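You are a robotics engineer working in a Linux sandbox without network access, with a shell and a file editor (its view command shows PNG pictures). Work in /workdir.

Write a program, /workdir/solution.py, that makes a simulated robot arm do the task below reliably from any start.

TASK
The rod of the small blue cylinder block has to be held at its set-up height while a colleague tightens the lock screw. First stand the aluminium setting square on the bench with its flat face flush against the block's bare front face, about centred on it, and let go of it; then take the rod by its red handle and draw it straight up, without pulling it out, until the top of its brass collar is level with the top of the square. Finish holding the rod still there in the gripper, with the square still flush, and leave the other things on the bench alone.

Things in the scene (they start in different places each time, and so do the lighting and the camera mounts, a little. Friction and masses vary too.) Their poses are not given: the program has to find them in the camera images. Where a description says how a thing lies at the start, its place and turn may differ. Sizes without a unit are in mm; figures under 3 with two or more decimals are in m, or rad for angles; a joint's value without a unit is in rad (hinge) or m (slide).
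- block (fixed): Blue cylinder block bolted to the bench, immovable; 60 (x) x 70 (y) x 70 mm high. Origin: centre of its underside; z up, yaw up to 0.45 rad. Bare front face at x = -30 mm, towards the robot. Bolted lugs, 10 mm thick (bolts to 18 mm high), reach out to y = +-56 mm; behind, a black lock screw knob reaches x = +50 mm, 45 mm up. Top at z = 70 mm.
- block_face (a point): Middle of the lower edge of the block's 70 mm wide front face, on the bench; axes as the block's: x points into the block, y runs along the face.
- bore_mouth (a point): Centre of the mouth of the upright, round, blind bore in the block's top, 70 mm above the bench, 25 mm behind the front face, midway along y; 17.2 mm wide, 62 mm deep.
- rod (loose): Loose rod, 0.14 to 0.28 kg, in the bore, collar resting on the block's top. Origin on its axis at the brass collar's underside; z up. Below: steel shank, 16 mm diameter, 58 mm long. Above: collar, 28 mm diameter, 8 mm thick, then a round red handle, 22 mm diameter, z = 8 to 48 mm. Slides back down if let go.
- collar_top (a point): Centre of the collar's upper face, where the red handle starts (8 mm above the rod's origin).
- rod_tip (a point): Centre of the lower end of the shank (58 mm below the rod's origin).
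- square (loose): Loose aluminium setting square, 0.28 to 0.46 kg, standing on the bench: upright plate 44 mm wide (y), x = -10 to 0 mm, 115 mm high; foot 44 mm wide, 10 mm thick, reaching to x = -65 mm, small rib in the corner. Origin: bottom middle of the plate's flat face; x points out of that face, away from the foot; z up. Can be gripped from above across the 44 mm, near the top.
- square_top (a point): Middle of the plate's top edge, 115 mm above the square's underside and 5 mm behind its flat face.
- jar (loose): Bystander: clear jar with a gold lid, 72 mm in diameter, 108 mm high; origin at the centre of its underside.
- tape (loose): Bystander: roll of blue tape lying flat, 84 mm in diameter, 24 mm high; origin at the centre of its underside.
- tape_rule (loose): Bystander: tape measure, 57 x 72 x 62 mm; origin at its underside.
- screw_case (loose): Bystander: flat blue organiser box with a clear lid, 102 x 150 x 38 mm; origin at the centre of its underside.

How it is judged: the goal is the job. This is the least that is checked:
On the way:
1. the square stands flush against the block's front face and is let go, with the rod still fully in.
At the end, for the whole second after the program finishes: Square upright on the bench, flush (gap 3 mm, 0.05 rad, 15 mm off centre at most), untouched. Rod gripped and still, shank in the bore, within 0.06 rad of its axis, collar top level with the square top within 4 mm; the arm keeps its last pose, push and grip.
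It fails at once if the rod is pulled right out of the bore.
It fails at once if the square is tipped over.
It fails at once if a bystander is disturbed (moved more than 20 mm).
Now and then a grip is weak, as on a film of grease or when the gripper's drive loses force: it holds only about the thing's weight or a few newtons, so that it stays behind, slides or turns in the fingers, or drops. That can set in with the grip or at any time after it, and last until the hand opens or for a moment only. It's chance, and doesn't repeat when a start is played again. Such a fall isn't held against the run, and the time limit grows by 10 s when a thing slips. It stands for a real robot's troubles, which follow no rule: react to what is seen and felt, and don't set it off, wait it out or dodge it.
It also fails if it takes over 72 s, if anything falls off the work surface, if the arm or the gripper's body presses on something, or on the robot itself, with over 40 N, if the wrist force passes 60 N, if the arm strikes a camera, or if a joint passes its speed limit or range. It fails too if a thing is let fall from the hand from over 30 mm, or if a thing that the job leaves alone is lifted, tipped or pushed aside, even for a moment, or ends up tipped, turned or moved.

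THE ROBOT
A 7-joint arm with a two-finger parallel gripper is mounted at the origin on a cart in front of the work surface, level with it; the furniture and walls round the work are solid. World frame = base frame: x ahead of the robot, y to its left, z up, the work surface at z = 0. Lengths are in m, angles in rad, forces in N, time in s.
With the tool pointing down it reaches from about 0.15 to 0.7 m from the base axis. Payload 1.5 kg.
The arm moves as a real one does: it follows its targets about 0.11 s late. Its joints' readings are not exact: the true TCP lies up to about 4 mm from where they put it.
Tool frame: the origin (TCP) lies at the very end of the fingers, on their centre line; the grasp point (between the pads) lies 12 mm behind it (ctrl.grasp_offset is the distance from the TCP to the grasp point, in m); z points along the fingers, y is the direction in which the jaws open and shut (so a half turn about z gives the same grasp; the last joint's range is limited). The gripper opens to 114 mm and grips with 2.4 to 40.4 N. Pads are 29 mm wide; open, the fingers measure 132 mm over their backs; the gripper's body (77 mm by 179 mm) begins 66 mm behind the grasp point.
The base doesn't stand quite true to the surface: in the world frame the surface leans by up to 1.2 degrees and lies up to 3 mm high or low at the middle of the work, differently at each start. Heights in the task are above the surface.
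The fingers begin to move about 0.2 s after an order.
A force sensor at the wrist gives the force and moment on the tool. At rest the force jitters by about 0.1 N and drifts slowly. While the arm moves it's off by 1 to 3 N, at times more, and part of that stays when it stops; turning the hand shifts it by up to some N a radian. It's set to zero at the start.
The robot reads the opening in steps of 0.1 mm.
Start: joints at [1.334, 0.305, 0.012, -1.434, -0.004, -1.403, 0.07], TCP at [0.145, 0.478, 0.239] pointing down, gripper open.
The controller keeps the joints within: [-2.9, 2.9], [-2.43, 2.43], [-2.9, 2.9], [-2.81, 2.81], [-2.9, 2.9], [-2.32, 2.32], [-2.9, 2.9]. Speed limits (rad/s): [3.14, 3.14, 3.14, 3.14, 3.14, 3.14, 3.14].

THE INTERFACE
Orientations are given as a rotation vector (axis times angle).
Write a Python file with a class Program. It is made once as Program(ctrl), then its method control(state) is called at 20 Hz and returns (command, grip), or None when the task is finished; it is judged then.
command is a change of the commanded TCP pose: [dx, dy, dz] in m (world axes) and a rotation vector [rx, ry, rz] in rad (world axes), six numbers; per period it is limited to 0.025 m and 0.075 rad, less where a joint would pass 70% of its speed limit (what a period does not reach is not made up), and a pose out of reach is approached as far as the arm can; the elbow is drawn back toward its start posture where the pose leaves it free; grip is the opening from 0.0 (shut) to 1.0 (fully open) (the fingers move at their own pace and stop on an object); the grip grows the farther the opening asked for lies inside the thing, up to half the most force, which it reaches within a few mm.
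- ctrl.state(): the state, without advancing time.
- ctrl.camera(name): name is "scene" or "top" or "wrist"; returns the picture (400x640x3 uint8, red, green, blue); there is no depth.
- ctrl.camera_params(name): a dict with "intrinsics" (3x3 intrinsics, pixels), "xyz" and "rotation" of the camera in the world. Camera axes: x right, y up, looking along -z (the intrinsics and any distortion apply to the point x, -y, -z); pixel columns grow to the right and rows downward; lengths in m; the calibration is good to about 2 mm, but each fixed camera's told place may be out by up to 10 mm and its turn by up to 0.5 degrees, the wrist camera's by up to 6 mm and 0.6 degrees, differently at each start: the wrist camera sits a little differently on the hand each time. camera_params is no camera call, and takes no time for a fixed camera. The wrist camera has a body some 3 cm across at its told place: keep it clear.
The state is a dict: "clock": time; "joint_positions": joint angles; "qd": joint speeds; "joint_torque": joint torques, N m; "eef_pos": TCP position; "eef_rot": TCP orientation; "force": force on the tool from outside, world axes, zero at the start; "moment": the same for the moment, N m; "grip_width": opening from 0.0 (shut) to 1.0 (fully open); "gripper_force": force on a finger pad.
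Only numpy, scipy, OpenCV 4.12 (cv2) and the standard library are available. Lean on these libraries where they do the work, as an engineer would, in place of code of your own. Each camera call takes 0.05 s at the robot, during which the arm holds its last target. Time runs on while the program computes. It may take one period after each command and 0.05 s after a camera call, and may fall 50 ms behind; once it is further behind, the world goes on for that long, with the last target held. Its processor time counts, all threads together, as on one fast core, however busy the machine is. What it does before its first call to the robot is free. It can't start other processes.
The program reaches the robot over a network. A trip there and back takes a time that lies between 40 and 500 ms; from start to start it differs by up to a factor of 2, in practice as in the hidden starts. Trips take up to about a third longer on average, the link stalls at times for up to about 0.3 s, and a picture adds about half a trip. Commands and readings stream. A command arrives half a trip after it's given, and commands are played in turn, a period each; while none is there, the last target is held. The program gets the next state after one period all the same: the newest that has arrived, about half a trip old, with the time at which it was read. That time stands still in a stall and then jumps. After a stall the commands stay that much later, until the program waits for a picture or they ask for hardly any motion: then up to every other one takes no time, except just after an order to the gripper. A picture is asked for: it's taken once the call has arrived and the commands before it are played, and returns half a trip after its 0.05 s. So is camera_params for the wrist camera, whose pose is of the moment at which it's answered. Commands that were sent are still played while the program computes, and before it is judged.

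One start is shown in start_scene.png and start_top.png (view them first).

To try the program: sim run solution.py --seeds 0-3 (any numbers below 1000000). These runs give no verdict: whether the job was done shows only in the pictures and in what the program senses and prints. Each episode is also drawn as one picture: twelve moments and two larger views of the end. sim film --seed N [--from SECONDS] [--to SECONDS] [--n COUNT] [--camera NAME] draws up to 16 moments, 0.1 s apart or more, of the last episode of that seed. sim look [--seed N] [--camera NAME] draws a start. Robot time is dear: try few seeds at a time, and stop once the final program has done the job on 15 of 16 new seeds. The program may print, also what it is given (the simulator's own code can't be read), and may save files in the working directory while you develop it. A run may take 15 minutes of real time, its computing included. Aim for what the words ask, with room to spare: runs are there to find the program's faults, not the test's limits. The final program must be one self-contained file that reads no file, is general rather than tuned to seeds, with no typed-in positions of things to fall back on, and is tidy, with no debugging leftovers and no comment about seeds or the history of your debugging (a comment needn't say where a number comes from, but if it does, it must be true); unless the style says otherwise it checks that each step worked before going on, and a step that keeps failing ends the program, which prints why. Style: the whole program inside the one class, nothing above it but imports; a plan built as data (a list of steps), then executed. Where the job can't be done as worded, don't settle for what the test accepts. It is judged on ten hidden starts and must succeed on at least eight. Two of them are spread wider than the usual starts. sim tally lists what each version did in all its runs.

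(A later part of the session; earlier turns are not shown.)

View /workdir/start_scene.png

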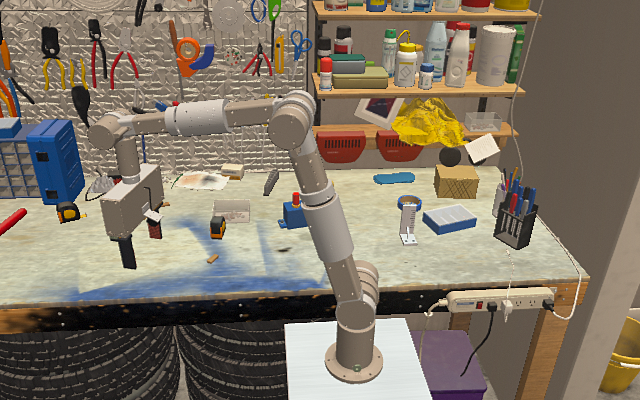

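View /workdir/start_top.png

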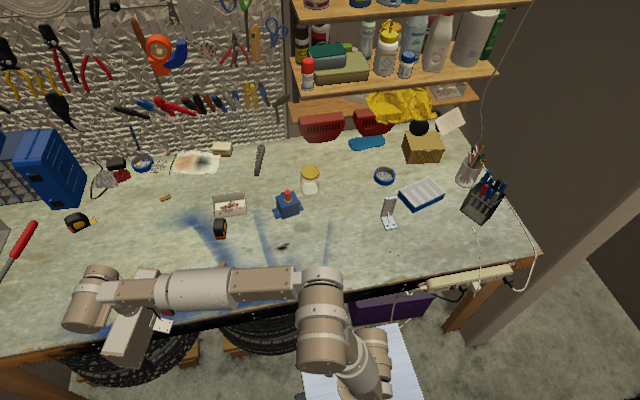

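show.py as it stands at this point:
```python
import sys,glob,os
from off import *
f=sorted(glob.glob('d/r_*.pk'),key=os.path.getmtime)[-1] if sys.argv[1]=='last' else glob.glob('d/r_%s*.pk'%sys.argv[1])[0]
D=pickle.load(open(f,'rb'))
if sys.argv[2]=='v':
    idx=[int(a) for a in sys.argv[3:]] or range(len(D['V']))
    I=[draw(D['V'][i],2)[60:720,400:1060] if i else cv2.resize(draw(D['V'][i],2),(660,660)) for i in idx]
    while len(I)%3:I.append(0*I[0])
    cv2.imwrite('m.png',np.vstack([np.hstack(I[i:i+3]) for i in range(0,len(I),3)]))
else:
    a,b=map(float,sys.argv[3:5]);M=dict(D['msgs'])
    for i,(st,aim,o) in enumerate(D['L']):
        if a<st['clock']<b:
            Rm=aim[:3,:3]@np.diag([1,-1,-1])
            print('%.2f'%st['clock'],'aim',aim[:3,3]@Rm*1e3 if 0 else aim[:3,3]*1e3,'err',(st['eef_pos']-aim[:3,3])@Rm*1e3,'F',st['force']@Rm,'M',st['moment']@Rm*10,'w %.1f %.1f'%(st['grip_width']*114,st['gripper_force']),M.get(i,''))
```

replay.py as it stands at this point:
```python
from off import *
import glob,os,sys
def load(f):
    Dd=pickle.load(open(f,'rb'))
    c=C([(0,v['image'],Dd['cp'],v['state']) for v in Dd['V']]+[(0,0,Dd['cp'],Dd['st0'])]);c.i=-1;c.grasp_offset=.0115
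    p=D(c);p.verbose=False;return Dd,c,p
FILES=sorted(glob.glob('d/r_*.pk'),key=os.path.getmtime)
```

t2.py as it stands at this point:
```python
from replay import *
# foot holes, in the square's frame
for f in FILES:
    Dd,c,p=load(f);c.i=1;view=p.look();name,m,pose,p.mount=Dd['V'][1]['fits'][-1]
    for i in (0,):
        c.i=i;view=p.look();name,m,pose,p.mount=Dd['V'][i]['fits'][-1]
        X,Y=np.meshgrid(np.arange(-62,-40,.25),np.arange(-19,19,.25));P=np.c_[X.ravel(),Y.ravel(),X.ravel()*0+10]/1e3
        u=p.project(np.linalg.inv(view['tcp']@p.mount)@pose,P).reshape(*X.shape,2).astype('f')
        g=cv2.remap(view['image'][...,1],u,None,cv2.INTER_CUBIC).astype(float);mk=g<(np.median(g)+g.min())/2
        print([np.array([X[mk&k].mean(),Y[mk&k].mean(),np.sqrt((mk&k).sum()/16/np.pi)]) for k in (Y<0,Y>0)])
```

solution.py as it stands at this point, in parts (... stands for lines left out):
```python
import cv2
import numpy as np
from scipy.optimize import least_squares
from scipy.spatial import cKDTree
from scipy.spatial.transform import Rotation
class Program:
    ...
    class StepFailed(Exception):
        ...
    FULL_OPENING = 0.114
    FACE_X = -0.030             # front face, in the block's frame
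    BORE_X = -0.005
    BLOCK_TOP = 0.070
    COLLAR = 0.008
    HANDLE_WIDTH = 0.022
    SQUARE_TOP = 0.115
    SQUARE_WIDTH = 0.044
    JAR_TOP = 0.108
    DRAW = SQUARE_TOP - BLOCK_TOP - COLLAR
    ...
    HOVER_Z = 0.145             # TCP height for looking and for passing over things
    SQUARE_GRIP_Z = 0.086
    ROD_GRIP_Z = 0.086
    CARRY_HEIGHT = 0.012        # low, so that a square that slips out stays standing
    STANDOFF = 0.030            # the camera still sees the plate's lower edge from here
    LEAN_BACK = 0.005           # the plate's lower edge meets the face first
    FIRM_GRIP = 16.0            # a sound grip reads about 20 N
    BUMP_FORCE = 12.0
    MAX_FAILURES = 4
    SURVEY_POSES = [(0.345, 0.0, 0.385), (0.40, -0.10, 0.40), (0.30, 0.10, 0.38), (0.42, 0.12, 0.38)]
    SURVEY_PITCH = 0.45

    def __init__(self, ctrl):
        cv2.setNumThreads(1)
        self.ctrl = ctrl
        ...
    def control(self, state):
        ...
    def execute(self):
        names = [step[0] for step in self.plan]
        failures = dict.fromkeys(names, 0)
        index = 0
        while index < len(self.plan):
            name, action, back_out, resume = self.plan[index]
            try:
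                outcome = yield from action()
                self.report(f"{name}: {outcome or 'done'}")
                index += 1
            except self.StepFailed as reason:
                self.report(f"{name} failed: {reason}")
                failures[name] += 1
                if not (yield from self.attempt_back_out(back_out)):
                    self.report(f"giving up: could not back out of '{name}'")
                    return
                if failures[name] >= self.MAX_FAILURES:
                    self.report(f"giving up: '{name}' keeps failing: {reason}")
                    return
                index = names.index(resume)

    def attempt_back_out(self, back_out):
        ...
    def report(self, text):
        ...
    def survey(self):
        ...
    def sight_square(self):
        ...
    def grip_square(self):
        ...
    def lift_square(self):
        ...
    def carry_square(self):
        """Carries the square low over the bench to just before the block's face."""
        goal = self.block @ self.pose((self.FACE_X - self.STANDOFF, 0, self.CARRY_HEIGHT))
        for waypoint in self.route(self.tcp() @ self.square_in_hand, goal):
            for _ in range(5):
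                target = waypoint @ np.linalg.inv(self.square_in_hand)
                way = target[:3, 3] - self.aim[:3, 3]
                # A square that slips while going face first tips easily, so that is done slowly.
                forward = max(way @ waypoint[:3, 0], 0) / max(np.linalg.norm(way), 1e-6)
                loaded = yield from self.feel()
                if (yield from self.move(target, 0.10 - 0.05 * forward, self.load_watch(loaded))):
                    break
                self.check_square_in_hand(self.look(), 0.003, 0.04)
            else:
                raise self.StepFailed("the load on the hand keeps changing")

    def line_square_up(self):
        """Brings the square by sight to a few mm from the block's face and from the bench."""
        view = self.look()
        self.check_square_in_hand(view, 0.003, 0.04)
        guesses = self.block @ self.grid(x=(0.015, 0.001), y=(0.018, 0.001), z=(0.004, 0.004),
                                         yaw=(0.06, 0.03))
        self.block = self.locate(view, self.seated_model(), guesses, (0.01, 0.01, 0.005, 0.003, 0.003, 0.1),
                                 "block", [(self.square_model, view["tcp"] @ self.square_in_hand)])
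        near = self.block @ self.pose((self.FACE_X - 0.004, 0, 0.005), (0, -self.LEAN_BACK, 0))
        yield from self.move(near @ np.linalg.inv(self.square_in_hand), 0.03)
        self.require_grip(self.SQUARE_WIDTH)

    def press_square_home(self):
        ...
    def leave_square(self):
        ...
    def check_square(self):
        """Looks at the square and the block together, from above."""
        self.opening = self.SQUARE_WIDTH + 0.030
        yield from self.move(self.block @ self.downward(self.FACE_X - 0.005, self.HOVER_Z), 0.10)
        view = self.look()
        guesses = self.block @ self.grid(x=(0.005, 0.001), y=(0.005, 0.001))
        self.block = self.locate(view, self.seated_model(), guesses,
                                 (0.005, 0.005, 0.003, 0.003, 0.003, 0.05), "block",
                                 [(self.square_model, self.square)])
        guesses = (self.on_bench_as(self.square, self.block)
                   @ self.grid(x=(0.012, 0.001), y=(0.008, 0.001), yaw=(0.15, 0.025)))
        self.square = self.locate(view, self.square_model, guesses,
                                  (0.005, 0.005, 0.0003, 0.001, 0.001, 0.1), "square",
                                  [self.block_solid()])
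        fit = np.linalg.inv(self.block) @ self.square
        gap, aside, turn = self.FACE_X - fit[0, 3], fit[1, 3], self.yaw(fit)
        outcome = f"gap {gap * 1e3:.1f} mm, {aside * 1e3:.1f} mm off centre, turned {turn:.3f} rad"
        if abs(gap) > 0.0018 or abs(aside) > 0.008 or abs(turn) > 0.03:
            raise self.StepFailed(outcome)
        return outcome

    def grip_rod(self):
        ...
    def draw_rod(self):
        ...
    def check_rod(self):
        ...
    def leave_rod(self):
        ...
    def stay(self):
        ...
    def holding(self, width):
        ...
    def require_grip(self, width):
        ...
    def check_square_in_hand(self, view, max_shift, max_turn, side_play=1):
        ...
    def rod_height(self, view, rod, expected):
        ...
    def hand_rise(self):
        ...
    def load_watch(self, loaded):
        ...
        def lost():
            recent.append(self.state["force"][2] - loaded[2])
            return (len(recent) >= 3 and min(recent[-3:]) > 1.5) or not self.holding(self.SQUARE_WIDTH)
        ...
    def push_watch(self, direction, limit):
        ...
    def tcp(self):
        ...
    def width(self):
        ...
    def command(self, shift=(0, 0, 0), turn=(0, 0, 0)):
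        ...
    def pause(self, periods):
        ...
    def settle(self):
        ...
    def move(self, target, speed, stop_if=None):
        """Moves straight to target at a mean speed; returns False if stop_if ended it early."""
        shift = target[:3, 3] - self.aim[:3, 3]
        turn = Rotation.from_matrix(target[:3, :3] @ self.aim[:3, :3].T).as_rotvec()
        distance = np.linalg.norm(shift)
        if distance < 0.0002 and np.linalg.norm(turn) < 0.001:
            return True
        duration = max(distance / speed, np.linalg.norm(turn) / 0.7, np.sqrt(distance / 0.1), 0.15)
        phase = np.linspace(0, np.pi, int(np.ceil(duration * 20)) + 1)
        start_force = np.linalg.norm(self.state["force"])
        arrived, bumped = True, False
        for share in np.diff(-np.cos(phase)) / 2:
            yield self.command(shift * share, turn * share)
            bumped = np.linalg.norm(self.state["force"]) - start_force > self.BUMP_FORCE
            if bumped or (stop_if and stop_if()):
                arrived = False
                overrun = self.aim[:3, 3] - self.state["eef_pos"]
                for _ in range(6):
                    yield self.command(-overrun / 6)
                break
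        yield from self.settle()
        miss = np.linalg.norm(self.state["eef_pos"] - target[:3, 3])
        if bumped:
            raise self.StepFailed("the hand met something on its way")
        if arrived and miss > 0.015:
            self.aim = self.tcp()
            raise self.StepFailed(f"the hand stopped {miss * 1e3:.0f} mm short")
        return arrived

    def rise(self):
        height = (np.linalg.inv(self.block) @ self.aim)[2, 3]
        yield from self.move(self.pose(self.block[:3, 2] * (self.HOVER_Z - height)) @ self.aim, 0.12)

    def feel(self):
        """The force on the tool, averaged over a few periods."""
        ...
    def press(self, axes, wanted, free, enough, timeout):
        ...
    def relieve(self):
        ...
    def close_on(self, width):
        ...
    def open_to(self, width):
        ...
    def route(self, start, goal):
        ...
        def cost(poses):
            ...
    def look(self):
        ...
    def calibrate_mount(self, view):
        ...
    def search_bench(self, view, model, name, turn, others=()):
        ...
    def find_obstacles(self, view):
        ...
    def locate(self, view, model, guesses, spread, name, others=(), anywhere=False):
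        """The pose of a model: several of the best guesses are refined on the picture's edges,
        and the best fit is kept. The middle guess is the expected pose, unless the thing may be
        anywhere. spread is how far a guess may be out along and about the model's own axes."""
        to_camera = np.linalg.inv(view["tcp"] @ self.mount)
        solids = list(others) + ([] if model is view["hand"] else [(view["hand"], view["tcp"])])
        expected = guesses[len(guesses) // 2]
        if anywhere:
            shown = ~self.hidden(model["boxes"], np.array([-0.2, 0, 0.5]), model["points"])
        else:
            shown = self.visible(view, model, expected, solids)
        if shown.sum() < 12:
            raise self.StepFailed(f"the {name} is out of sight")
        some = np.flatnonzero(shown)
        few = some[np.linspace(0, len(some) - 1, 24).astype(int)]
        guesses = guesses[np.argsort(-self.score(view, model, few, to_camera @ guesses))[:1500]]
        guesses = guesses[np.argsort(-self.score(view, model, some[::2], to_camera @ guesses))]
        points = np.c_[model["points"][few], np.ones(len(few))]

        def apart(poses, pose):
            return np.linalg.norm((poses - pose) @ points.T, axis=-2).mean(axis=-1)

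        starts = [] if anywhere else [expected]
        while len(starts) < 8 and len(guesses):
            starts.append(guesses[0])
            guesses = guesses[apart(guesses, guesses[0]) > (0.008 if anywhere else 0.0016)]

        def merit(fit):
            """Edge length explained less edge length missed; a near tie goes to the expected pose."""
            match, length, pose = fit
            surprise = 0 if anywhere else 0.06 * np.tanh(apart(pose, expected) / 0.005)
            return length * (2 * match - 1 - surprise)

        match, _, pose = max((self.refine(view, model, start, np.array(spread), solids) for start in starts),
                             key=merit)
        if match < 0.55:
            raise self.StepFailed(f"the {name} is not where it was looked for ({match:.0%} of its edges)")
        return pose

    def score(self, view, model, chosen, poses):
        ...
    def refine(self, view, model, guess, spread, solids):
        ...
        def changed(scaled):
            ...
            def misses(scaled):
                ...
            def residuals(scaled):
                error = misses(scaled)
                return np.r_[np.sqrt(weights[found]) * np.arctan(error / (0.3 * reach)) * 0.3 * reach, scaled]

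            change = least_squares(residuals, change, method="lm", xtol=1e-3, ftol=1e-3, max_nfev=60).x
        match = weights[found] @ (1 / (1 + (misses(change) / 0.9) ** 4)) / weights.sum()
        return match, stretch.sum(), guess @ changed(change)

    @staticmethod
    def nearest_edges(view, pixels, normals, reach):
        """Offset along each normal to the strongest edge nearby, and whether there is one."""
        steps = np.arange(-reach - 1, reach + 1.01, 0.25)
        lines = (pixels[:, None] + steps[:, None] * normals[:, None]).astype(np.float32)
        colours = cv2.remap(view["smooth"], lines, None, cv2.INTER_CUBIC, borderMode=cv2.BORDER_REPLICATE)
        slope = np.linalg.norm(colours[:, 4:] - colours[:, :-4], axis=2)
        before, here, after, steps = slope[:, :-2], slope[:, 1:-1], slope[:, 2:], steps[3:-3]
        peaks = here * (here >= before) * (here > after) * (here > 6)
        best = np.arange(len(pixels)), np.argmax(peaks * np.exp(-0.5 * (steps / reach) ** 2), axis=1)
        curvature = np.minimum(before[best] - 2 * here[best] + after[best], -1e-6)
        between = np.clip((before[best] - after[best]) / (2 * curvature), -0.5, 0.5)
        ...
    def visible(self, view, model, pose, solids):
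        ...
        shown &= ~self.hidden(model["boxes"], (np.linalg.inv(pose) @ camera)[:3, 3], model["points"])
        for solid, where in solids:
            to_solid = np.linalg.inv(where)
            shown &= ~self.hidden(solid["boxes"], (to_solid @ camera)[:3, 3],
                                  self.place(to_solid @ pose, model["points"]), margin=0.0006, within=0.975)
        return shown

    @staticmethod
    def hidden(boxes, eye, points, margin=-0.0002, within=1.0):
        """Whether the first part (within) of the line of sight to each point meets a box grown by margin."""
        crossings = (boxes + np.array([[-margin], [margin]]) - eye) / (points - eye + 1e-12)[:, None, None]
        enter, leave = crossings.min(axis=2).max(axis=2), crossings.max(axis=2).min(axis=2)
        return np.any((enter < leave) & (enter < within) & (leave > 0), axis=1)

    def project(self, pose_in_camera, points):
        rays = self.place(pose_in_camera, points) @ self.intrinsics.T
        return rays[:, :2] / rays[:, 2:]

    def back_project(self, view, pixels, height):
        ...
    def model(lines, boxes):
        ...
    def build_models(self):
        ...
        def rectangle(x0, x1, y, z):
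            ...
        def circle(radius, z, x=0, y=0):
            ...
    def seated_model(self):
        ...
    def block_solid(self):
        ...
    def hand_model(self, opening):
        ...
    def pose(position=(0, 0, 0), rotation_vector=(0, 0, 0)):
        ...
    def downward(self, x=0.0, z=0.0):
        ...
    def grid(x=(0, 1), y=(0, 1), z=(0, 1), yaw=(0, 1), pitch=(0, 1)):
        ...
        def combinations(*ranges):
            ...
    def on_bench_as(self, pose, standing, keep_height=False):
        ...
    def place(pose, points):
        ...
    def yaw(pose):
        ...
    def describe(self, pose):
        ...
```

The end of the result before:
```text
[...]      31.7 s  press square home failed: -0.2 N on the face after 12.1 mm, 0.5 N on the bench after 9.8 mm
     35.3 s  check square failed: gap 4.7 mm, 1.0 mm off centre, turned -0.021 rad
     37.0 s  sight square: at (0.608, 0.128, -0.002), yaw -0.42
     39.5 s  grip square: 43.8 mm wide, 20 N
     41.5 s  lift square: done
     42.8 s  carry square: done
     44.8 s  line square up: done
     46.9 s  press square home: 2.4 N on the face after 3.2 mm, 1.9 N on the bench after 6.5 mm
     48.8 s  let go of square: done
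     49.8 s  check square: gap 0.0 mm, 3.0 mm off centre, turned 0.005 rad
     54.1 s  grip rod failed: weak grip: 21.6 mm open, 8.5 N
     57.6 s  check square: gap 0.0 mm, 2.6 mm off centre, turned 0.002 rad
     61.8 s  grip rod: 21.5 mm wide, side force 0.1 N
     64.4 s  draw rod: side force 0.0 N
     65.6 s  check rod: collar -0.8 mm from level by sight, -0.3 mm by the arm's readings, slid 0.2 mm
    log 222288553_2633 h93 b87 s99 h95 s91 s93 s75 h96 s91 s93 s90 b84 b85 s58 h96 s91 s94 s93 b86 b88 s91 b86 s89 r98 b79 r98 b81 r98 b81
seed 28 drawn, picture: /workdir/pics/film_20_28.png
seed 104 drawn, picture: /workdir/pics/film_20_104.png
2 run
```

```bash
cd /workdir; python3 show.py 222288583 v 3 7 8;cp m.png m1.png; python3 show.py 222288553 v 3 7 8; python3 -c "
import cv2,numpy as np;cv2.imwrite('m.png',np.vstack([cv2.imread('m1.png'),cv2.imread('m.png')]))"; python3 show.py 222288553 l 14.2 17.5 | awk 'NR%2==0'
```

View /workdir/m.png

```text
14.28 aim [ 480.71 -148.03   95.3 ] err [-24.59 -46.06   0.13] F [-0.53  0.37 -3.67] M [-0.59  0.43 -0.08] w 43.8 20.2 
14.35 aim [ 485.93 -134.48   95.49] err [-25.74 -51.24   0.13] F [-0.34  0.7  -4.77] M [-0.01  0.1  -0.02] w 43.8 20.2 
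14.47 aim [ 491.29 -120.58   95.68] err [-23.62 -50.42   0.11] F [-0.66 -1.39 -5.05] M [0.   0.16 0.03] w 43.8 20.2 
14.57 aim [ 496.75 -106.4    95.88] err [-23.2  -52.46  -0.13] F [-1.26 -0.52 -5.66] M [-0.09  0.17 -0.03] w 43.8 20.2 
14.68 aim [502.3  -92.02  96.09] err [-22.63 -52.98  -0.42] F [-1.47 -0.05 -4.12] M [-0.12 -0.25 -0.08] w 43.8 20.2 
14.77 aim [507.89 -77.49  96.29] err [-23.87 -56.46  -0.63] F [-0.7  -0.76 -5.64] M [ 0.05  0.37 -0.06] w 43.8 20.2 
14.88 aim [513.51 -62.92  96.5 ] err [-23.   -55.53   1.53] F [-2.14 -0.9  -0.38] M [ 1.32  0.83 -0.05] w 44.1 1.4 
14.97 aim [519.12 -48.36  96.71] err [-20.22 -58.52   2.2 ] F [-1.11 -0.5  -4.49] M [ 0.14  0.73 -0.1 ] w 44.1 2.0 
15.08 aim [524.69 -33.89  96.91] err [-18.82 -57.98   2.64] F [-0.28 -1.04 -1.53] M [-0.98  0.58 -0.04] w 44.1 1.5 
15.18 aim [523.86 -34.82  97.32] err [-13.9  -42.04   2.11] F [-1.81 -0.49 -2.34] M [-0.77  0.74 -0.02] w 44.1 1.5 
15.28 aim [516.69 -51.02  97.94] err [ -4.87 -10.36   1.36] F [-0.85  0.14 -2.66] M [-0.92  1.23  0.07] w 44.1 1.3 
15.38 aim [509.51 -67.22  98.55] err [ 5.15 21.3   0.65] F [-1.96 -0.08 -2.25] M [-0.93  0.59  0.1 ] w 44.1 1.5 
15.48 aim [505.92 -75.32  98.86] err [12.04 44.52  0.09] F [-0.79  0.3  -2.43] M [-0.16  0.66 -0.06] w 44.1 1.4 
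15.58 aim [505.92 -75.32  98.86] err [14.13 44.85  0.55] F [-0.88  3.8   4.42] M [ 7.7  -0.86 -0.01] w 44.1 2.9 
16.98 aim [505.92 -75.32  98.86] err [ 0.21 -0.08  0.45] F [-0.57 -1.73  2.64] M [-3.4   0.03  0.15] w 44.1 1.2 
17.09 aim [505.92 -75.32  98.86] err [ 0.22 -0.08  0.45] F [-0.48 -1.7   2.61] M [-3.49  0.05  0.13] w 44.1 1.2 
17.11 aim [505.92 -75.32  98.86] err [ 0.22 -0.07  0.45] F [-0.47 -1.74  2.61] M [-3.5  -0.06  0.12] w 44.1 1.2 
17.29 aim [505.92 -75.32  98.86] err [0.23 0.53 0.44] F [-0.29 -2.19  2.33] M [-4.39 -0.13  0.37] w 44.1 1.6 
17.39 aim [505.92 -75.32  98.86] err [-0.17  2.76 -0.22] F [ 0.03 -1.65  0.51] M [-2.13 -0.07  0.1 ] w 46.5 0.3 
17.47 aim [505.92 -75.32  98.86] err [-0.77  4.76 -0.81] F [-1.38 -0.26 -0.26] M [-0.22  0.57 -0.14] w 53.6 0.0
```

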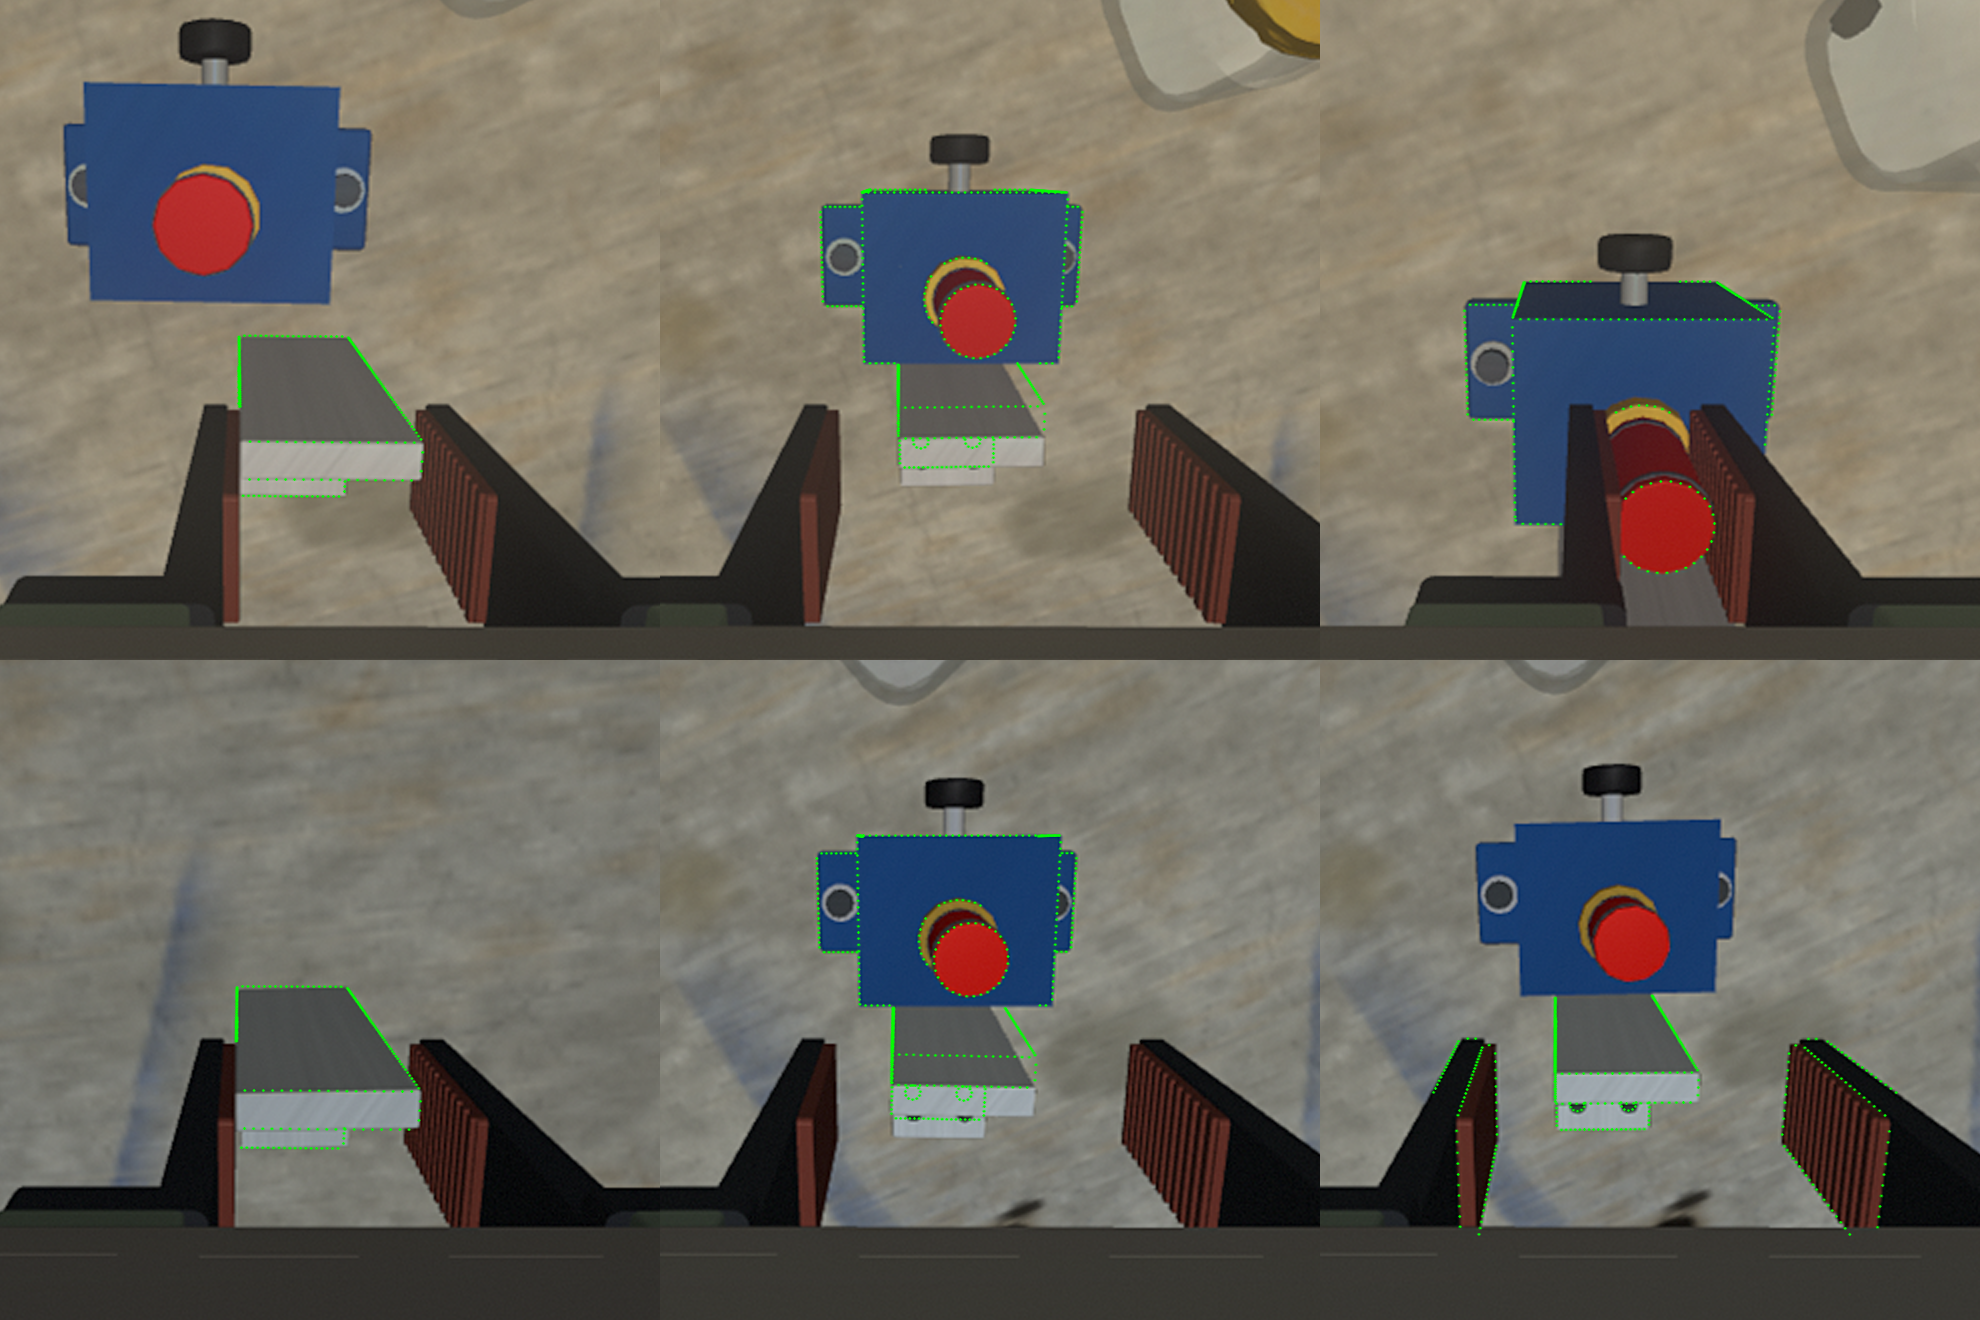

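```bash
cd /workdir; python3 - <<'E'
exec(open('ed.py').read())
between("        guesses = (self.on_bench_as(self.square, self.block)","        self.square = self.locate(view, self.square_model, guesses,\n                                  (0.005","""        guesses = (self.block @ self.pose((self.FACE_X, 0, 0))
                   @ self.grid(x=(0.036, 0.001), y=(0.016, 0.001), yaw=(0.15, 0.025)))
""")
rep("if match < 0.55:","if match < self.LEAST_MATCH:")
rep("    MAX_FAILURES","    LEAST_MATCH = 0.66          # share of a model's visible edges that a fit must explain\n    MAX_FAILURES")
rep("""        yield from self.move(near @ np.linalg.inv(self.square_in_hand), 0.03)
        self.require_grip(self.SQUARE_WIDTH)
""","""        loaded = yield from self.feel()
        yield from self.move(near @ np.linalg.inv(self.square_in_hand), 0.03)
        self.require_grip(self.SQUARE_WIDTH)
        if (yield from self.feel())[2] - loaded[2] > self.LOST_WEIGHT:
            raise self.StepFailed("the square has sunk onto the bench")
""")
rep("min(recent[-3:]) > 1.5","min(recent[-3:]) > self.LOST_WEIGHT")
rep("    BUMP_FORCE =","    LOST_WEIGHT = 1.5\n    BUMP_FORCE =")
between("        phase = np.linspace","        yield from self.settle()\n        miss",'''        start_force = np.linalg.norm(self.state["force"])
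        arrived, bumped = True, False
        for share in self.smooth_shares(duration):
            yield self.command(shift * share, turn * share)
            bumped = np.linalg.norm(self.state["force"]) - start_force > self.BUMP_FORCE
            if bumped or (stop_if and stop_if()):
                # The commands run ahead of the arm: it returns to where it was at the alarm.
                arrived = False
                overrun = self.aim[:3, 3] - self.state["eef_pos"]
                for part in self.smooth_shares(max(np.linalg.norm(overrun) / 0.06, 0.25)):
                    yield self.command(-overrun * part)
                break
''')
rep("    def rise(self)",'''    @staticmethod
    def smooth_shares(duration):
        """The share of a move for each period, starting and ending at rest."""
        return np.diff(-np.cos(np.linspace(0, np.pi, int(np.ceil(duration * 20)) + 1))) / 2

    def rise(self)''')
save()
E
cat > t2.py <<'E'
from replay import *
for f in FILES:
    Dd,c,p=load(f)
    for i,v in enumerate(Dd['V']):
        if i and [x[0] for x in v['fits']]==['block','square']:
            c.i=i;view=p.look();p.block=v['fits'][0][2];p.mount=v['fits'][0][3]
            try:
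                s=p.locate(view,p.square_model,p.block@p.pose((-.03,0,0))@p.grid(x=(0.036, 0.001), y=(0.016, 0.001), yaw=(0.15, 0.025)),(0.005, 0.005, 0.0003, 0.001, 0.001, 0.1),'s',[p.block_solid()])
                r=np.linalg.inv(p.block)@s;print(f,i,'%.2f'%p.best[0],r[:3,3]*1e3,'%.3f'%p.yaw(r))
            except Exception as e:print(f,i,e)
E
OPENBLAS_NUM_THREADS=1 python3 t2.py; cat solution.py | sed -n 1,400p
```

```text
d/r_221734596_2032.pk 7 0.86 [-30.28   0.68  -0.01] 0.010
d/r_221734749_2035.pk 7 0.85 [-30.35   1.03   0.02] 0.007
d/r_221734523_2034.pk 5 0.87 [-30.3    3.33  -0.  ] 0.006
d/r_221734523_2034.pk 8 0.85 [-30.39   3.21   0.02] 0.009
d/r_221610963_1940.pk 5 0.86 [-30.48   1.22  -0.02] 0.001
d/r_221734786_2033.pk 5 0.95 [-30.39   2.31   0.01] 0.007
d/r_221925599_2268.pk 5 0.84 [-30.29   0.51  -0.04] -0.001
d/r_221925628_2272.pk 5 0.99 [-30.1    2.07  -0.04] 0.012
d/r_221925626_2270.pk 5 0.90 [-30.14  -1.89  -0.03] 0.009
d/r_221925599_2271.pk 5 0.91 [-30.4    1.26  -0.01] 0.007
d/r_221925599_2271.pk 8 0.93 [-30.33   1.38  -0.02] 0.005
d/r_221962939_2303.pk 5 0.92 [-30.08   1.77  -0.02] -0.000
d/r_221971386_2317.pk 5 0.83 [-30.38   2.14   0.03] 0.017
d/r_221966885_2309.pk 5 0.87 [-30.4    1.32  -0.01] 0.008
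d/r_221966546_2306.pk 5 0.78 [-30.15   0.93  -0.  ] 0.007
d/r_221966546_2306.pk 19 0.82 [-30.23   1.63  -0.02] 0.008
d/r_222208787_2540.pk 4 0.91 [-30.24   2.72  -0.04] 0.010
d/r_222208504_2539.pk 4 0.85 [-30.27   1.19  -0.04] 0.011
d/r_222208504_2539.pk 6 0.88 [-30.1    1.07  -0.03] 0.011
d/r_222288583_2632.pk 7 0.86 [-40.94   0.85  -0.02] 0.016
d/r_222288553_2633.pk 7 0.91 [-44.36   1.21  -0.01] -0.010
d/r_222288553_2633.pk 11 0.91 [-30.     2.96  -0.05] 0.005
d/r_222288553_2633.pk 13 0.90 [-30.03   2.64  -0.04] 0.002
import cv2
import numpy as np
from scipy.optimize import least_squares
from scipy.spatial import cKDTree
from scipy.spatial.transform import Rotation


class Program:
    """Stands the square flush against the block, then holds the rod at the square's height.

    Poses are 4x4 matrices in the frame that the arm's own readings define. Things are located
    by fitting their known edges to wrist pictures; contacts are made by feel. Each step of the
    plan is a generator of arm commands that raises StepFailed when its own check fails.
    """

    class StepFailed(Exception):
        pass

    # Sizes (m).
    FULL_OPENING = 0.114
    FACE_X = -0.030             # front face, in the block's frame
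    BORE_X = -0.005
    BLOCK_TOP = 0.070
    COLLAR = 0.008
    HANDLE_WIDTH = 0.022
    SQUARE_TOP = 0.115
    SQUARE_WIDTH = 0.044
    JAR_TOP = 0.108
    DRAW = SQUARE_TOP - BLOCK_TOP - COLLAR

    # Choices (m, rad, N).
    HOVER_Z = 0.145             # TCP height for looking and for passing over things
    SQUARE_GRIP_Z = 0.086
    ROD_GRIP_Z = 0.086
    CARRY_HEIGHT = 0.012        # low, so that a square that slips out stays standing
    STANDOFF = 0.030            # the camera still sees the plate's lower edge from here
    LEAN_BACK = 0.005           # the plate's lower edge meets the face first
    FIRM_GRIP = 16.0            # a sound grip reads about 20 N
    LOST_WEIGHT = 1.5
    BUMP_FORCE = 12.0
    LEAST_MATCH = 0.66          # share of a model's visible edges that a fit must explain
    MAX_FAILURES = 4
    SURVEY_POSES = [(0.345, 0.0, 0.385), (0.40, -0.10, 0.40), (0.30, 0.10, 0.38), (0.42, 0.12, 0.38)]
    SURVEY_PITCH = 0.45

    def __init__(self, ctrl):
        cv2.setNumThreads(1)
        self.ctrl = ctrl
        self.block_model, self.rod_model, self.square_model = self.build_models()

        # (step, what it does, how to back out of it when it fails, step to resume from)
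        self.plan = [
            ("survey", self.survey, self.stay, "survey"),
            ("sight square", self.sight_square, self.stay, "survey"),
            ("grip square", self.grip_square, self.leave_square, "sight square"),
            ("lift square", self.lift_square, self.leave_square, "sight square"),
            ("carry square", self.carry_square, self.leave_square, "sight square"),
            ("line square up", self.line_square_up, self.leave_square, "sight square"),
            ("press square home", self.press_square_home, self.leave_square, "check square"),
            ("let go of square", self.leave_square, self.stay, "let go of square"),
            ("check square", self.check_square, self.stay, "sight square"),
            ("grip rod", self.grip_rod, self.leave_rod, "check square"),
            ("draw rod", self.draw_rod, self.leave_rod, "check square"),
            ("check rod", self.check_rod, self.leave_rod, "check square"),
        ]

        self.state = ctrl.state()
        told = ctrl.camera_params("wrist")
        self.intrinsics = np.array(told["intrinsics"])
        camera = self.pose(told["xyz"], told["rotation"]) @ np.diag([1.0, -1.0, -1.0, 1.0])
        self.told_mount = np.linalg.inv(self.tcp()) @ camera
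        self.mount = self.told_mount    # camera in the tool frame, looking along +z
        self.aim = self.tcp()           # where the commands sent so far will leave the TCP
        self.opening = self.FULL_OPENING
        self.surveys = 0
        self.block = self.square = None
        self.square_in_hand = self.rod_in_hand = None
        self.commands = self.execute()

    def control(self, state):
        self.state = state
        return next(self.commands, None)

    def execute(self):
        names = [step[0] for step in self.plan]
        failures = dict.fromkeys(names, 0)
        index = 0
        while index < len(self.plan):
            name, action, back_out, resume = self.plan[index]
            try:
                outcome = yield from action()
                self.report(f"{name}: {outcome or 'done'}")
                index += 1
            except self.StepFailed as reason:
                self.report(f"{name} failed: {reason}")
                failures[name] += 1
                if not (yield from self.attempt_back_out(back_out)):
                    self.report(f"giving up: could not back out of '{name}'")
                    return
                if failures[name] >= self.MAX_FAILURES:
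                    self.report(f"giving up: '{name}' keeps failing: {reason}")
                    return
                index = names.index(resume)

    def attempt_back_out(self, back_out):
        for _ in range(3):
            try:
                yield from back_out()
                return True
            except self.StepFailed as reason:
                self.report(f"backing out failed: {reason}")
        return False

    def report(self, text):
        print(f"{self.state['clock']:5.1f} s  {text}")

    # ------------------------------------------------------------------ steps

    def survey(self):
        """Finds the block, the square and the bystanders from high above the bench."""
        place = self.SURVEY_POSES[self.surveys % len(self.SURVEY_POSES)]
        self.surveys += 1
        self.opening = self.FULL_OPENING
        yield from self.move(self.pose(place, (0, -self.SURVEY_PITCH, 0)) @ self.downward(), 0.3)
        view = self.look()
        self.aim = self.tcp()
        self.calibrate_mount(view)
        self.block = self.search_bench(view, self.seated_model(), "block", 0.72)
        self.square = self.search_bench(view, self.square_model, "square", 1.44, [self.block_solid()])
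        self.obstacles = self.find_obstacles(view)
        return f"block {self.describe(self.block)}, square {self.describe(self.square)}"

    def sight_square(self):
        """Locates the square closely from just above it."""
        self.opening = self.SQUARE_WIDTH + 0.030
        for _ in range(3):
            hover = self.square @ self.downward(-0.005, self.HOVER_Z)
            yield from self.move(hover, 0.25)
            view = self.look()
            self.calibrate_mount(view)
            guesses = self.square @ self.grid(x=(0.042, 0.0015), y=(0.018, 0.0015), z=(0.004, 0.004),
                                              yaw=(0.24, 0.06))
            seen = self.locate(view, self.square_model, guesses, (0.01, 0.01, 0.004, 0.01, 0.01, 0.1),
                               "square", [self.block_solid()])
            shift = np.linalg.norm(seen[:2, 3] - self.square[:2, 3])
            self.square = seen
            if shift < 0.012:
                self.block = self.on_bench_as(self.block, self.square, keep_height=True)
                return self.describe(self.square)
        raise self.StepFailed("the square's place does not settle")

    def grip_square(self):
        yield from self.move(self.square @ self.downward(-0.005, self.SQUARE_GRIP_Z), 0.08)
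        yield from self.close_on(self.SQUARE_WIDTH)
        self.square_in_hand = np.linalg.inv(self.tcp()) @ self.square
        return f"{self.width() * 1e3:.1f} mm wide, {self.state['gripper_force']:.0f} N"

    def lift_square(self):
        """Lifts the square, and draws it back from the block if that would hide its lower edge."""
        x, y, _ = (np.linalg.inv(self.block) @ self.square)[:3, 3]
        back = max(x - self.FACE_X + self.STANDOFF, 0) if abs(y) < 0.06 and x < 0 else 0
        yield from self.move(self.pose(self.block[:3, :3] @ (-back, 0, self.CARRY_HEIGHT)) @ self.aim, 0.03)
        self.check_square_in_hand(self.look(), 0.006, 0.06, side_play=4)

    def carry_square(self):
        """Carries the square low over the bench to just before the block's face."""
        goal = self.block @ self.pose((self.FACE_X - self.STANDOFF, 0, self.CARRY_HEIGHT))
        for waypoint in self.route(self.tcp() @ self.square_in_hand, goal):
            for _ in range(5):
                target = waypoint @ np.linalg.inv(self.square_in_hand)
                way = target[:3, 3] - self.aim[:3, 3]
                # A square that slips while going face first tips easily, so that is done slowly.
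                forward = max(way @ waypoint[:3, 0], 0) / max(np.linalg.norm(way), 1e-6)
                loaded = yield from self.feel()
                if (yield from self.move(target, 0.10 - 0.05 * forward, self.load_watch(loaded))):
                    break
                self.check_square_in_hand(self.look(), 0.003, 0.04)
            else:
                raise self.StepFailed("the load on the hand keeps changing")

    def line_square_up(self):
        """Brings the square by sight to a few mm from the block's face and from the bench."""
        view = self.look()
        self.check_square_in_hand(view, 0.003, 0.04)
        guesses = self.block @ self.grid(x=(0.015, 0.001), y=(0.018, 0.001), z=(0.004, 0.004),
                                         yaw=(0.06, 0.03))
        self.block = self.locate(view, self.seated_model(), guesses, (0.01, 0.01, 0.005, 0.003, 0.003, 0.1),
                                 "block", [(self.square_model, view["tcp"] @ self.square_in_hand)])
        near = self.block @ self.pose((self.FACE_X - 0.004, 0, 0.005), (0, -self.LEAN_BACK, 0))
        loaded = yield from self.feel()
        yield from self.move(near @ np.linalg.inv(self.square_in_hand), 0.03)
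        self.require_grip(self.SQUARE_WIDTH)
        if (yield from self.feel())[2] - loaded[2] > self.LOST_WEIGHT:
            raise self.StepFailed("the square has sunk onto the bench")

    def press_square_home(self):
        """Feels for the block's face and the bench, and rests the square lightly against both."""
        free = yield from self.feel()
        start = self.tcp()
        axes = np.array([self.block[:3, 0], -self.block[:3, 2], self.block[:3, 1]])
        pushes = yield from self.press(axes, np.array([2.5, 2.8, 0.0]), free, lambda now: now[:2].min() > 1.7, 5.0)
        travel = axes @ (self.tcp() - start)[:3, 3] * 1e3
        outcome = "{:.1f} N on the face after {:.1f} mm, {:.1f} N on the bench after {:.1f} mm".format(
            pushes[0], travel[0], pushes[1], travel[1])
        if pushes[:2].min() < 1.2:
            raise self.StepFailed(outcome)
        return outcome

    def leave_square(self):
        """Stands the square on the bench if it is still aloft, opens, and rises clear of it."""
        if self.square_in_hand is not None:
            height = (np.linalg.inv(self.block) @ self.tcp() @ self.square_in_hand)[2, 3]
            if height > 0.004:
                yield from self.move(self.pose(self.block[:3, 2] * -height) @ self.aim, 0.02,
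                                     self.push_watch(self.block[:3, 2], 5.0))
            self.square = self.on_bench_as(self.tcp() @ self.square_in_hand, self.block)
            self.square_in_hand = None
        yield from self.open_to(self.SQUARE_WIDTH + 0.030)
        yield from self.rise()

    def check_square(self):
        """Looks at the square and the block together, from above."""
        self.opening = self.SQUARE_WIDTH + 0.030
        yield from self.move(self.block @ self.downward(self.FACE_X - 0.005, self.HOVER_Z), 0.10)
        view = self.look()
        guesses = self.block @ self.grid(x=(0.005, 0.001), y=(0.005, 0.001))
        self.block = self.locate(view, self.seated_model(), guesses,
                                 (0.005, 0.005, 0.003, 0.003, 0.003, 0.05), "block",
                                 [(self.square_model, self.square)])
        guesses = (self.block @ self.pose((self.FACE_X, 0, 0))
                   @ self.grid(x=(0.036, 0.001), y=(0.016, 0.001), yaw=(0.15, 0.025)))
        self.square = self.locate(view, self.square_model, guesses,
                                  (0.005, 0.005, 0.0003, 0.001, 0.001, 0.1), "square",
                                  [self.block_solid()])
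        fit = np.linalg.inv(self.block) @ self.square
        gap, aside, turn = self.FACE_X - fit[0, 3], fit[1, 3], self.yaw(fit)
        outcome = f"gap {gap * 1e3:.1f} mm, {aside * 1e3:.1f} mm off centre, turned {turn:.3f} rad"
        if abs(gap) > 0.0018 or abs(aside) > 0.008 or abs(turn) > 0.03:
            raise self.StepFailed(outcome)
        return outcome

    def grip_rod(self):
        self.opening = self.HANDLE_WIDTH + 0.020
        for height in (self.HOVER_Z, self.ROD_GRIP_Z):
            yield from self.move(self.block @ self.downward(self.BORE_X + 0.002, height), 0.06)
        self.free_force = yield from self.feel()
        yield from self.close_on(self.HANDLE_WIDTH)
        side_force = yield from self.relieve()
        view = self.look()
        self.require_grip(self.HANDLE_WIDTH)
        seat = self.pose((self.BORE_X, 0, self.BLOCK_TOP))
        rod = self.locate(view, self.rod_model, self.block @ seat @ self.grid(x=(0.004, 0.001), y=(0.004, 0.001)),
                          (0.003, 0.003, 0.002, 0.003, 0.003, 0.001), "rod")
        self.rod_in_hand = np.linalg.inv(view["tcp"]) @ rod
        self.seated_height = self.rod_height(view, rod, 0.0)
        self.seated_tcp = view["tcp"]
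        if abs(self.seated_height) > 0.005:
            raise self.StepFailed("the rod is not seated")
        return f"{self.width() * 1e3:.1f} mm wide, side force {side_force:.1f} N"

    def draw_rod(self):
        yield from self.move(self.pose(self.block[:3, 2] * (self.DRAW - self.hand_rise())) @ self.aim, 0.02)
        self.require_grip(self.HANDLE_WIDTH)
        return f"side force {(yield from self.relieve()):.1f} N"

    def check_rod(self):
        """Trims the height until two pictures running show the rod level and still."""
        level_slip = None
        for _ in range(6):
            view = self.look()
            self.require_grip(self.HANDLE_WIDTH)
            gripped = view["tcp"] @ self.rod_in_hand
            guesses = gripped @ self.pose((0, 0, -0.018)) @ self.grid(z=(0.022, 0.0005))
            rod = self.locate(view, self.rod_model, guesses, (0.0003, 0.0003, 0.005, 0.003, 0.003, 0.001), "rod")
            slip = -(np.linalg.inv(gripped) @ rod)[2, 3]
            if abs(slip) > 0.0015:
                self.rod_in_hand = np.linalg.inv(view["tcp"]) @ rod
                raise self.StepFailed(f"the rod has slid {slip * 1e3:.1f} mm in the fingers")
            by_arm = self.hand_rise() - slip - self.DRAW
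            by_sight = self.rod_height(view, rod, by_arm + self.DRAW) - self.seated_height - self.DRAW
            error = (by_arm + by_sight) / 2
            if abs(error) > 0.001:
                level_slip = None
                yield from self.move(self.pose(self.block[:3, 2] * -error) @ self.aim, 0.01)
            elif level_slip is not None and abs(slip - level_slip) < 0.0004:
                return (f"collar {by_sight * 1e3:+.1f} mm from level by sight, {by_arm * 1e3:+.1f} mm by the "
                        f"arm's readings, slid {slip * 1e3:.1f} mm")
            else:
                level_slip = slip
                yield from self.pause(6)
        raise self.StepFailed("the rod does not stay at its height")

    def leave_rod(self):
        """Lowers the rod onto its seat if it is still held, opens, and rises clear of it."""
        if self.width() < self.HANDLE_WIDTH - 0.004:
            yield from self.rise()
        elif self.rod_in_hand is not None:
            drawn = (np.linalg.inv(self.block) @ self.tcp() @ self.rod_in_hand)[2, 3] - self.BLOCK_TOP
            if drawn > 0.004:
                yield from self.move(self.pose(self.block[:3, 2] * (0.001 - drawn)) @ self.aim, 0.025,
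                                     self.push_watch(self.block[:3, 2], 6.0))
        self.rod_in_hand = None
        yield from self.open_to(self.HANDLE_WIDTH + 0.020)
        yield from self.rise()

    def stay(self):
        yield from self.pause(1)

    # ------------------------------------------------------------------ checks on what is held

    def holding(self, width):
        return abs(self.width() - width) < 0.004 and self.state["gripper_force"] > self.FIRM_GRIP

    def require_grip(self, width):
        if not self.holding(width):
            raise self.StepFailed(f"weak grip: {self.width() * 1e3:.1f} mm open, "
                                  f"{self.state['gripper_force']:.1f} N")

    def check_square_in_hand(self, view, max_shift, max_turn, side_play=1):
        """Updates the square's pose in the hand; fails if it has slipped."""
        self.require_grip(self.SQUARE_WIDTH)
        expected = view["tcp"] @ self.square_in_hand
        grip = self.pose((-0.005, 0, self.SQUARE_GRIP_Z + self.ctrl.grasp_offset))
        guesses = expected @ grip @ self.grid(x=(0.005, 0.001), y=(0.0004 * side_play, 0.001), z=(0.015, 0.001),
                                              pitch=(0.2, 0.02)) @ np.linalg.inv(grip)
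        spread = (0.003, 0.0004 * side_play, 0.003, 0.002 * side_play, 0.03, 0.004 * side_play)
        seen = self.locate(view, self.square_model, guesses, spread, "square", [self.block_solid()])
        top = np.array([-0.005, 0, self.SQUARE_TOP, 1])
        shift = np.linalg.norm((seen - expected) @ top)
        turn = Rotation.from_matrix(seen[:3, :3] @ expected[:3, :3].T).magnitude()
        self.square_in_hand = np.linalg.inv(view["tcp"]) @ seen
        if shift > max_shift or turn > max_turn:
            raise self.StepFailed(f"the square has slipped {shift * 1e3:.1f} mm, {turn:.2f} rad")

    def rod_height(self, view, rod, expected):
        """Height of the collar's underside over the block's top, both seen in one picture."""
        guess = rod @ self.pose((-self.BORE_X, 0, -self.BLOCK_TOP - expected))
        block = self.locate(view, self.block_model, guess @ self.grid(x=(0.002, 0.0005), y=(0.002, 0.0005)),
                            (0.001, 0.001, 0.003, 0.003, 0.003, 0.02), "block",
                            [(self.rod_model, rod), (self.square_model, self.square)])
        return (np.linalg.inv(block) @ rod)[2, 3] - self.BLOCK_TOP

    def hand_rise(self):
        return (self.tcp() - self.seated_tcp)[:3, 3] @ self.block[:3, 2]

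    def load_watch(self, loaded):
        """A test that turns true when the square's weight or the grip on it seems lost."""
        recent = []

        def lost():
            recent.append(self.state["force"][2] - loaded[2])
            return (len(recent) >= 3 and min(recent[-3:]) > self.LOST_WEIGHT) or not self.holding(self.SQUARE_WIDTH)
        return lost

    def push_watch(self, direction, limit):
        """A test that turns true when the push on the tool along direction has grown by limit."""
        start = self.state["force"] @ direction
        return lambda: self.state["force"] @ direction - start > limit

    # ------------------------------------------------------------------ motion

    def tcp(self):
        return self.pose(self.state["eef_pos"], self.state["eef_rot"])

    def width(self):
        return self.state["grip_width"] * self.FULL_OPENING

    def command(self, shift=(0, 0, 0), turn=(0, 0, 0)):
        self.aim = self.pose(self.aim[:3, 3] + shift,
                             (Rotation.from_rotvec(turn) * Rotation.from_matrix(self.aim[:3, :3])).as_rotvec())
        return np.r_[shift, turn], self.opening / self.FULL_OPENING

    def pause(self, periods):
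        for _ in range(periods):
            yield self.command()

    def settle(self):
        """Waits for the arm to catch up. The wrist camera's pose is answered only after all
        commands are played, so asking for it outlasts any delay of the link."""
        yield from self.pause(3)
        deadline = None
        while deadline is None or self.state["clock"] < deadline:
            self.ctrl.camera_params("wrist")
            self.state = self.ctrl.state()
            deadline = deadline or self.state["clock"] + 0.5
            lag = np.linalg.norm(self.state["eef_pos"] - self.aim[:3, 3])
            if lag < 0.001 and np.abs(self.state["qd"]).max() < 0.015:
                break

    def move(self, target, speed, stop_if=None):
        """Moves straight to target at a mean speed; returns False if stop_if ended it early."""
        shift = target[:3, 3] - self.aim[:3, 3]
        turn = Rotation.from_matrix(target[:3, :3] @ self.aim[:3, :3].T).as_rotvec()
        distance = np.linalg.norm(shift)
        if distance < 0.0002 and np.linalg.norm(turn) < 0.001:
            return True
        duration = max(distance / speed, np.linalg.norm(turn) / 0.7, np.sqrt(distance / 0.1), 0.15)
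        start_force = np.linalg.norm(self.state["force"])
        arrived, bumped = True, False
        for share in self.smooth_shares(duration):
```

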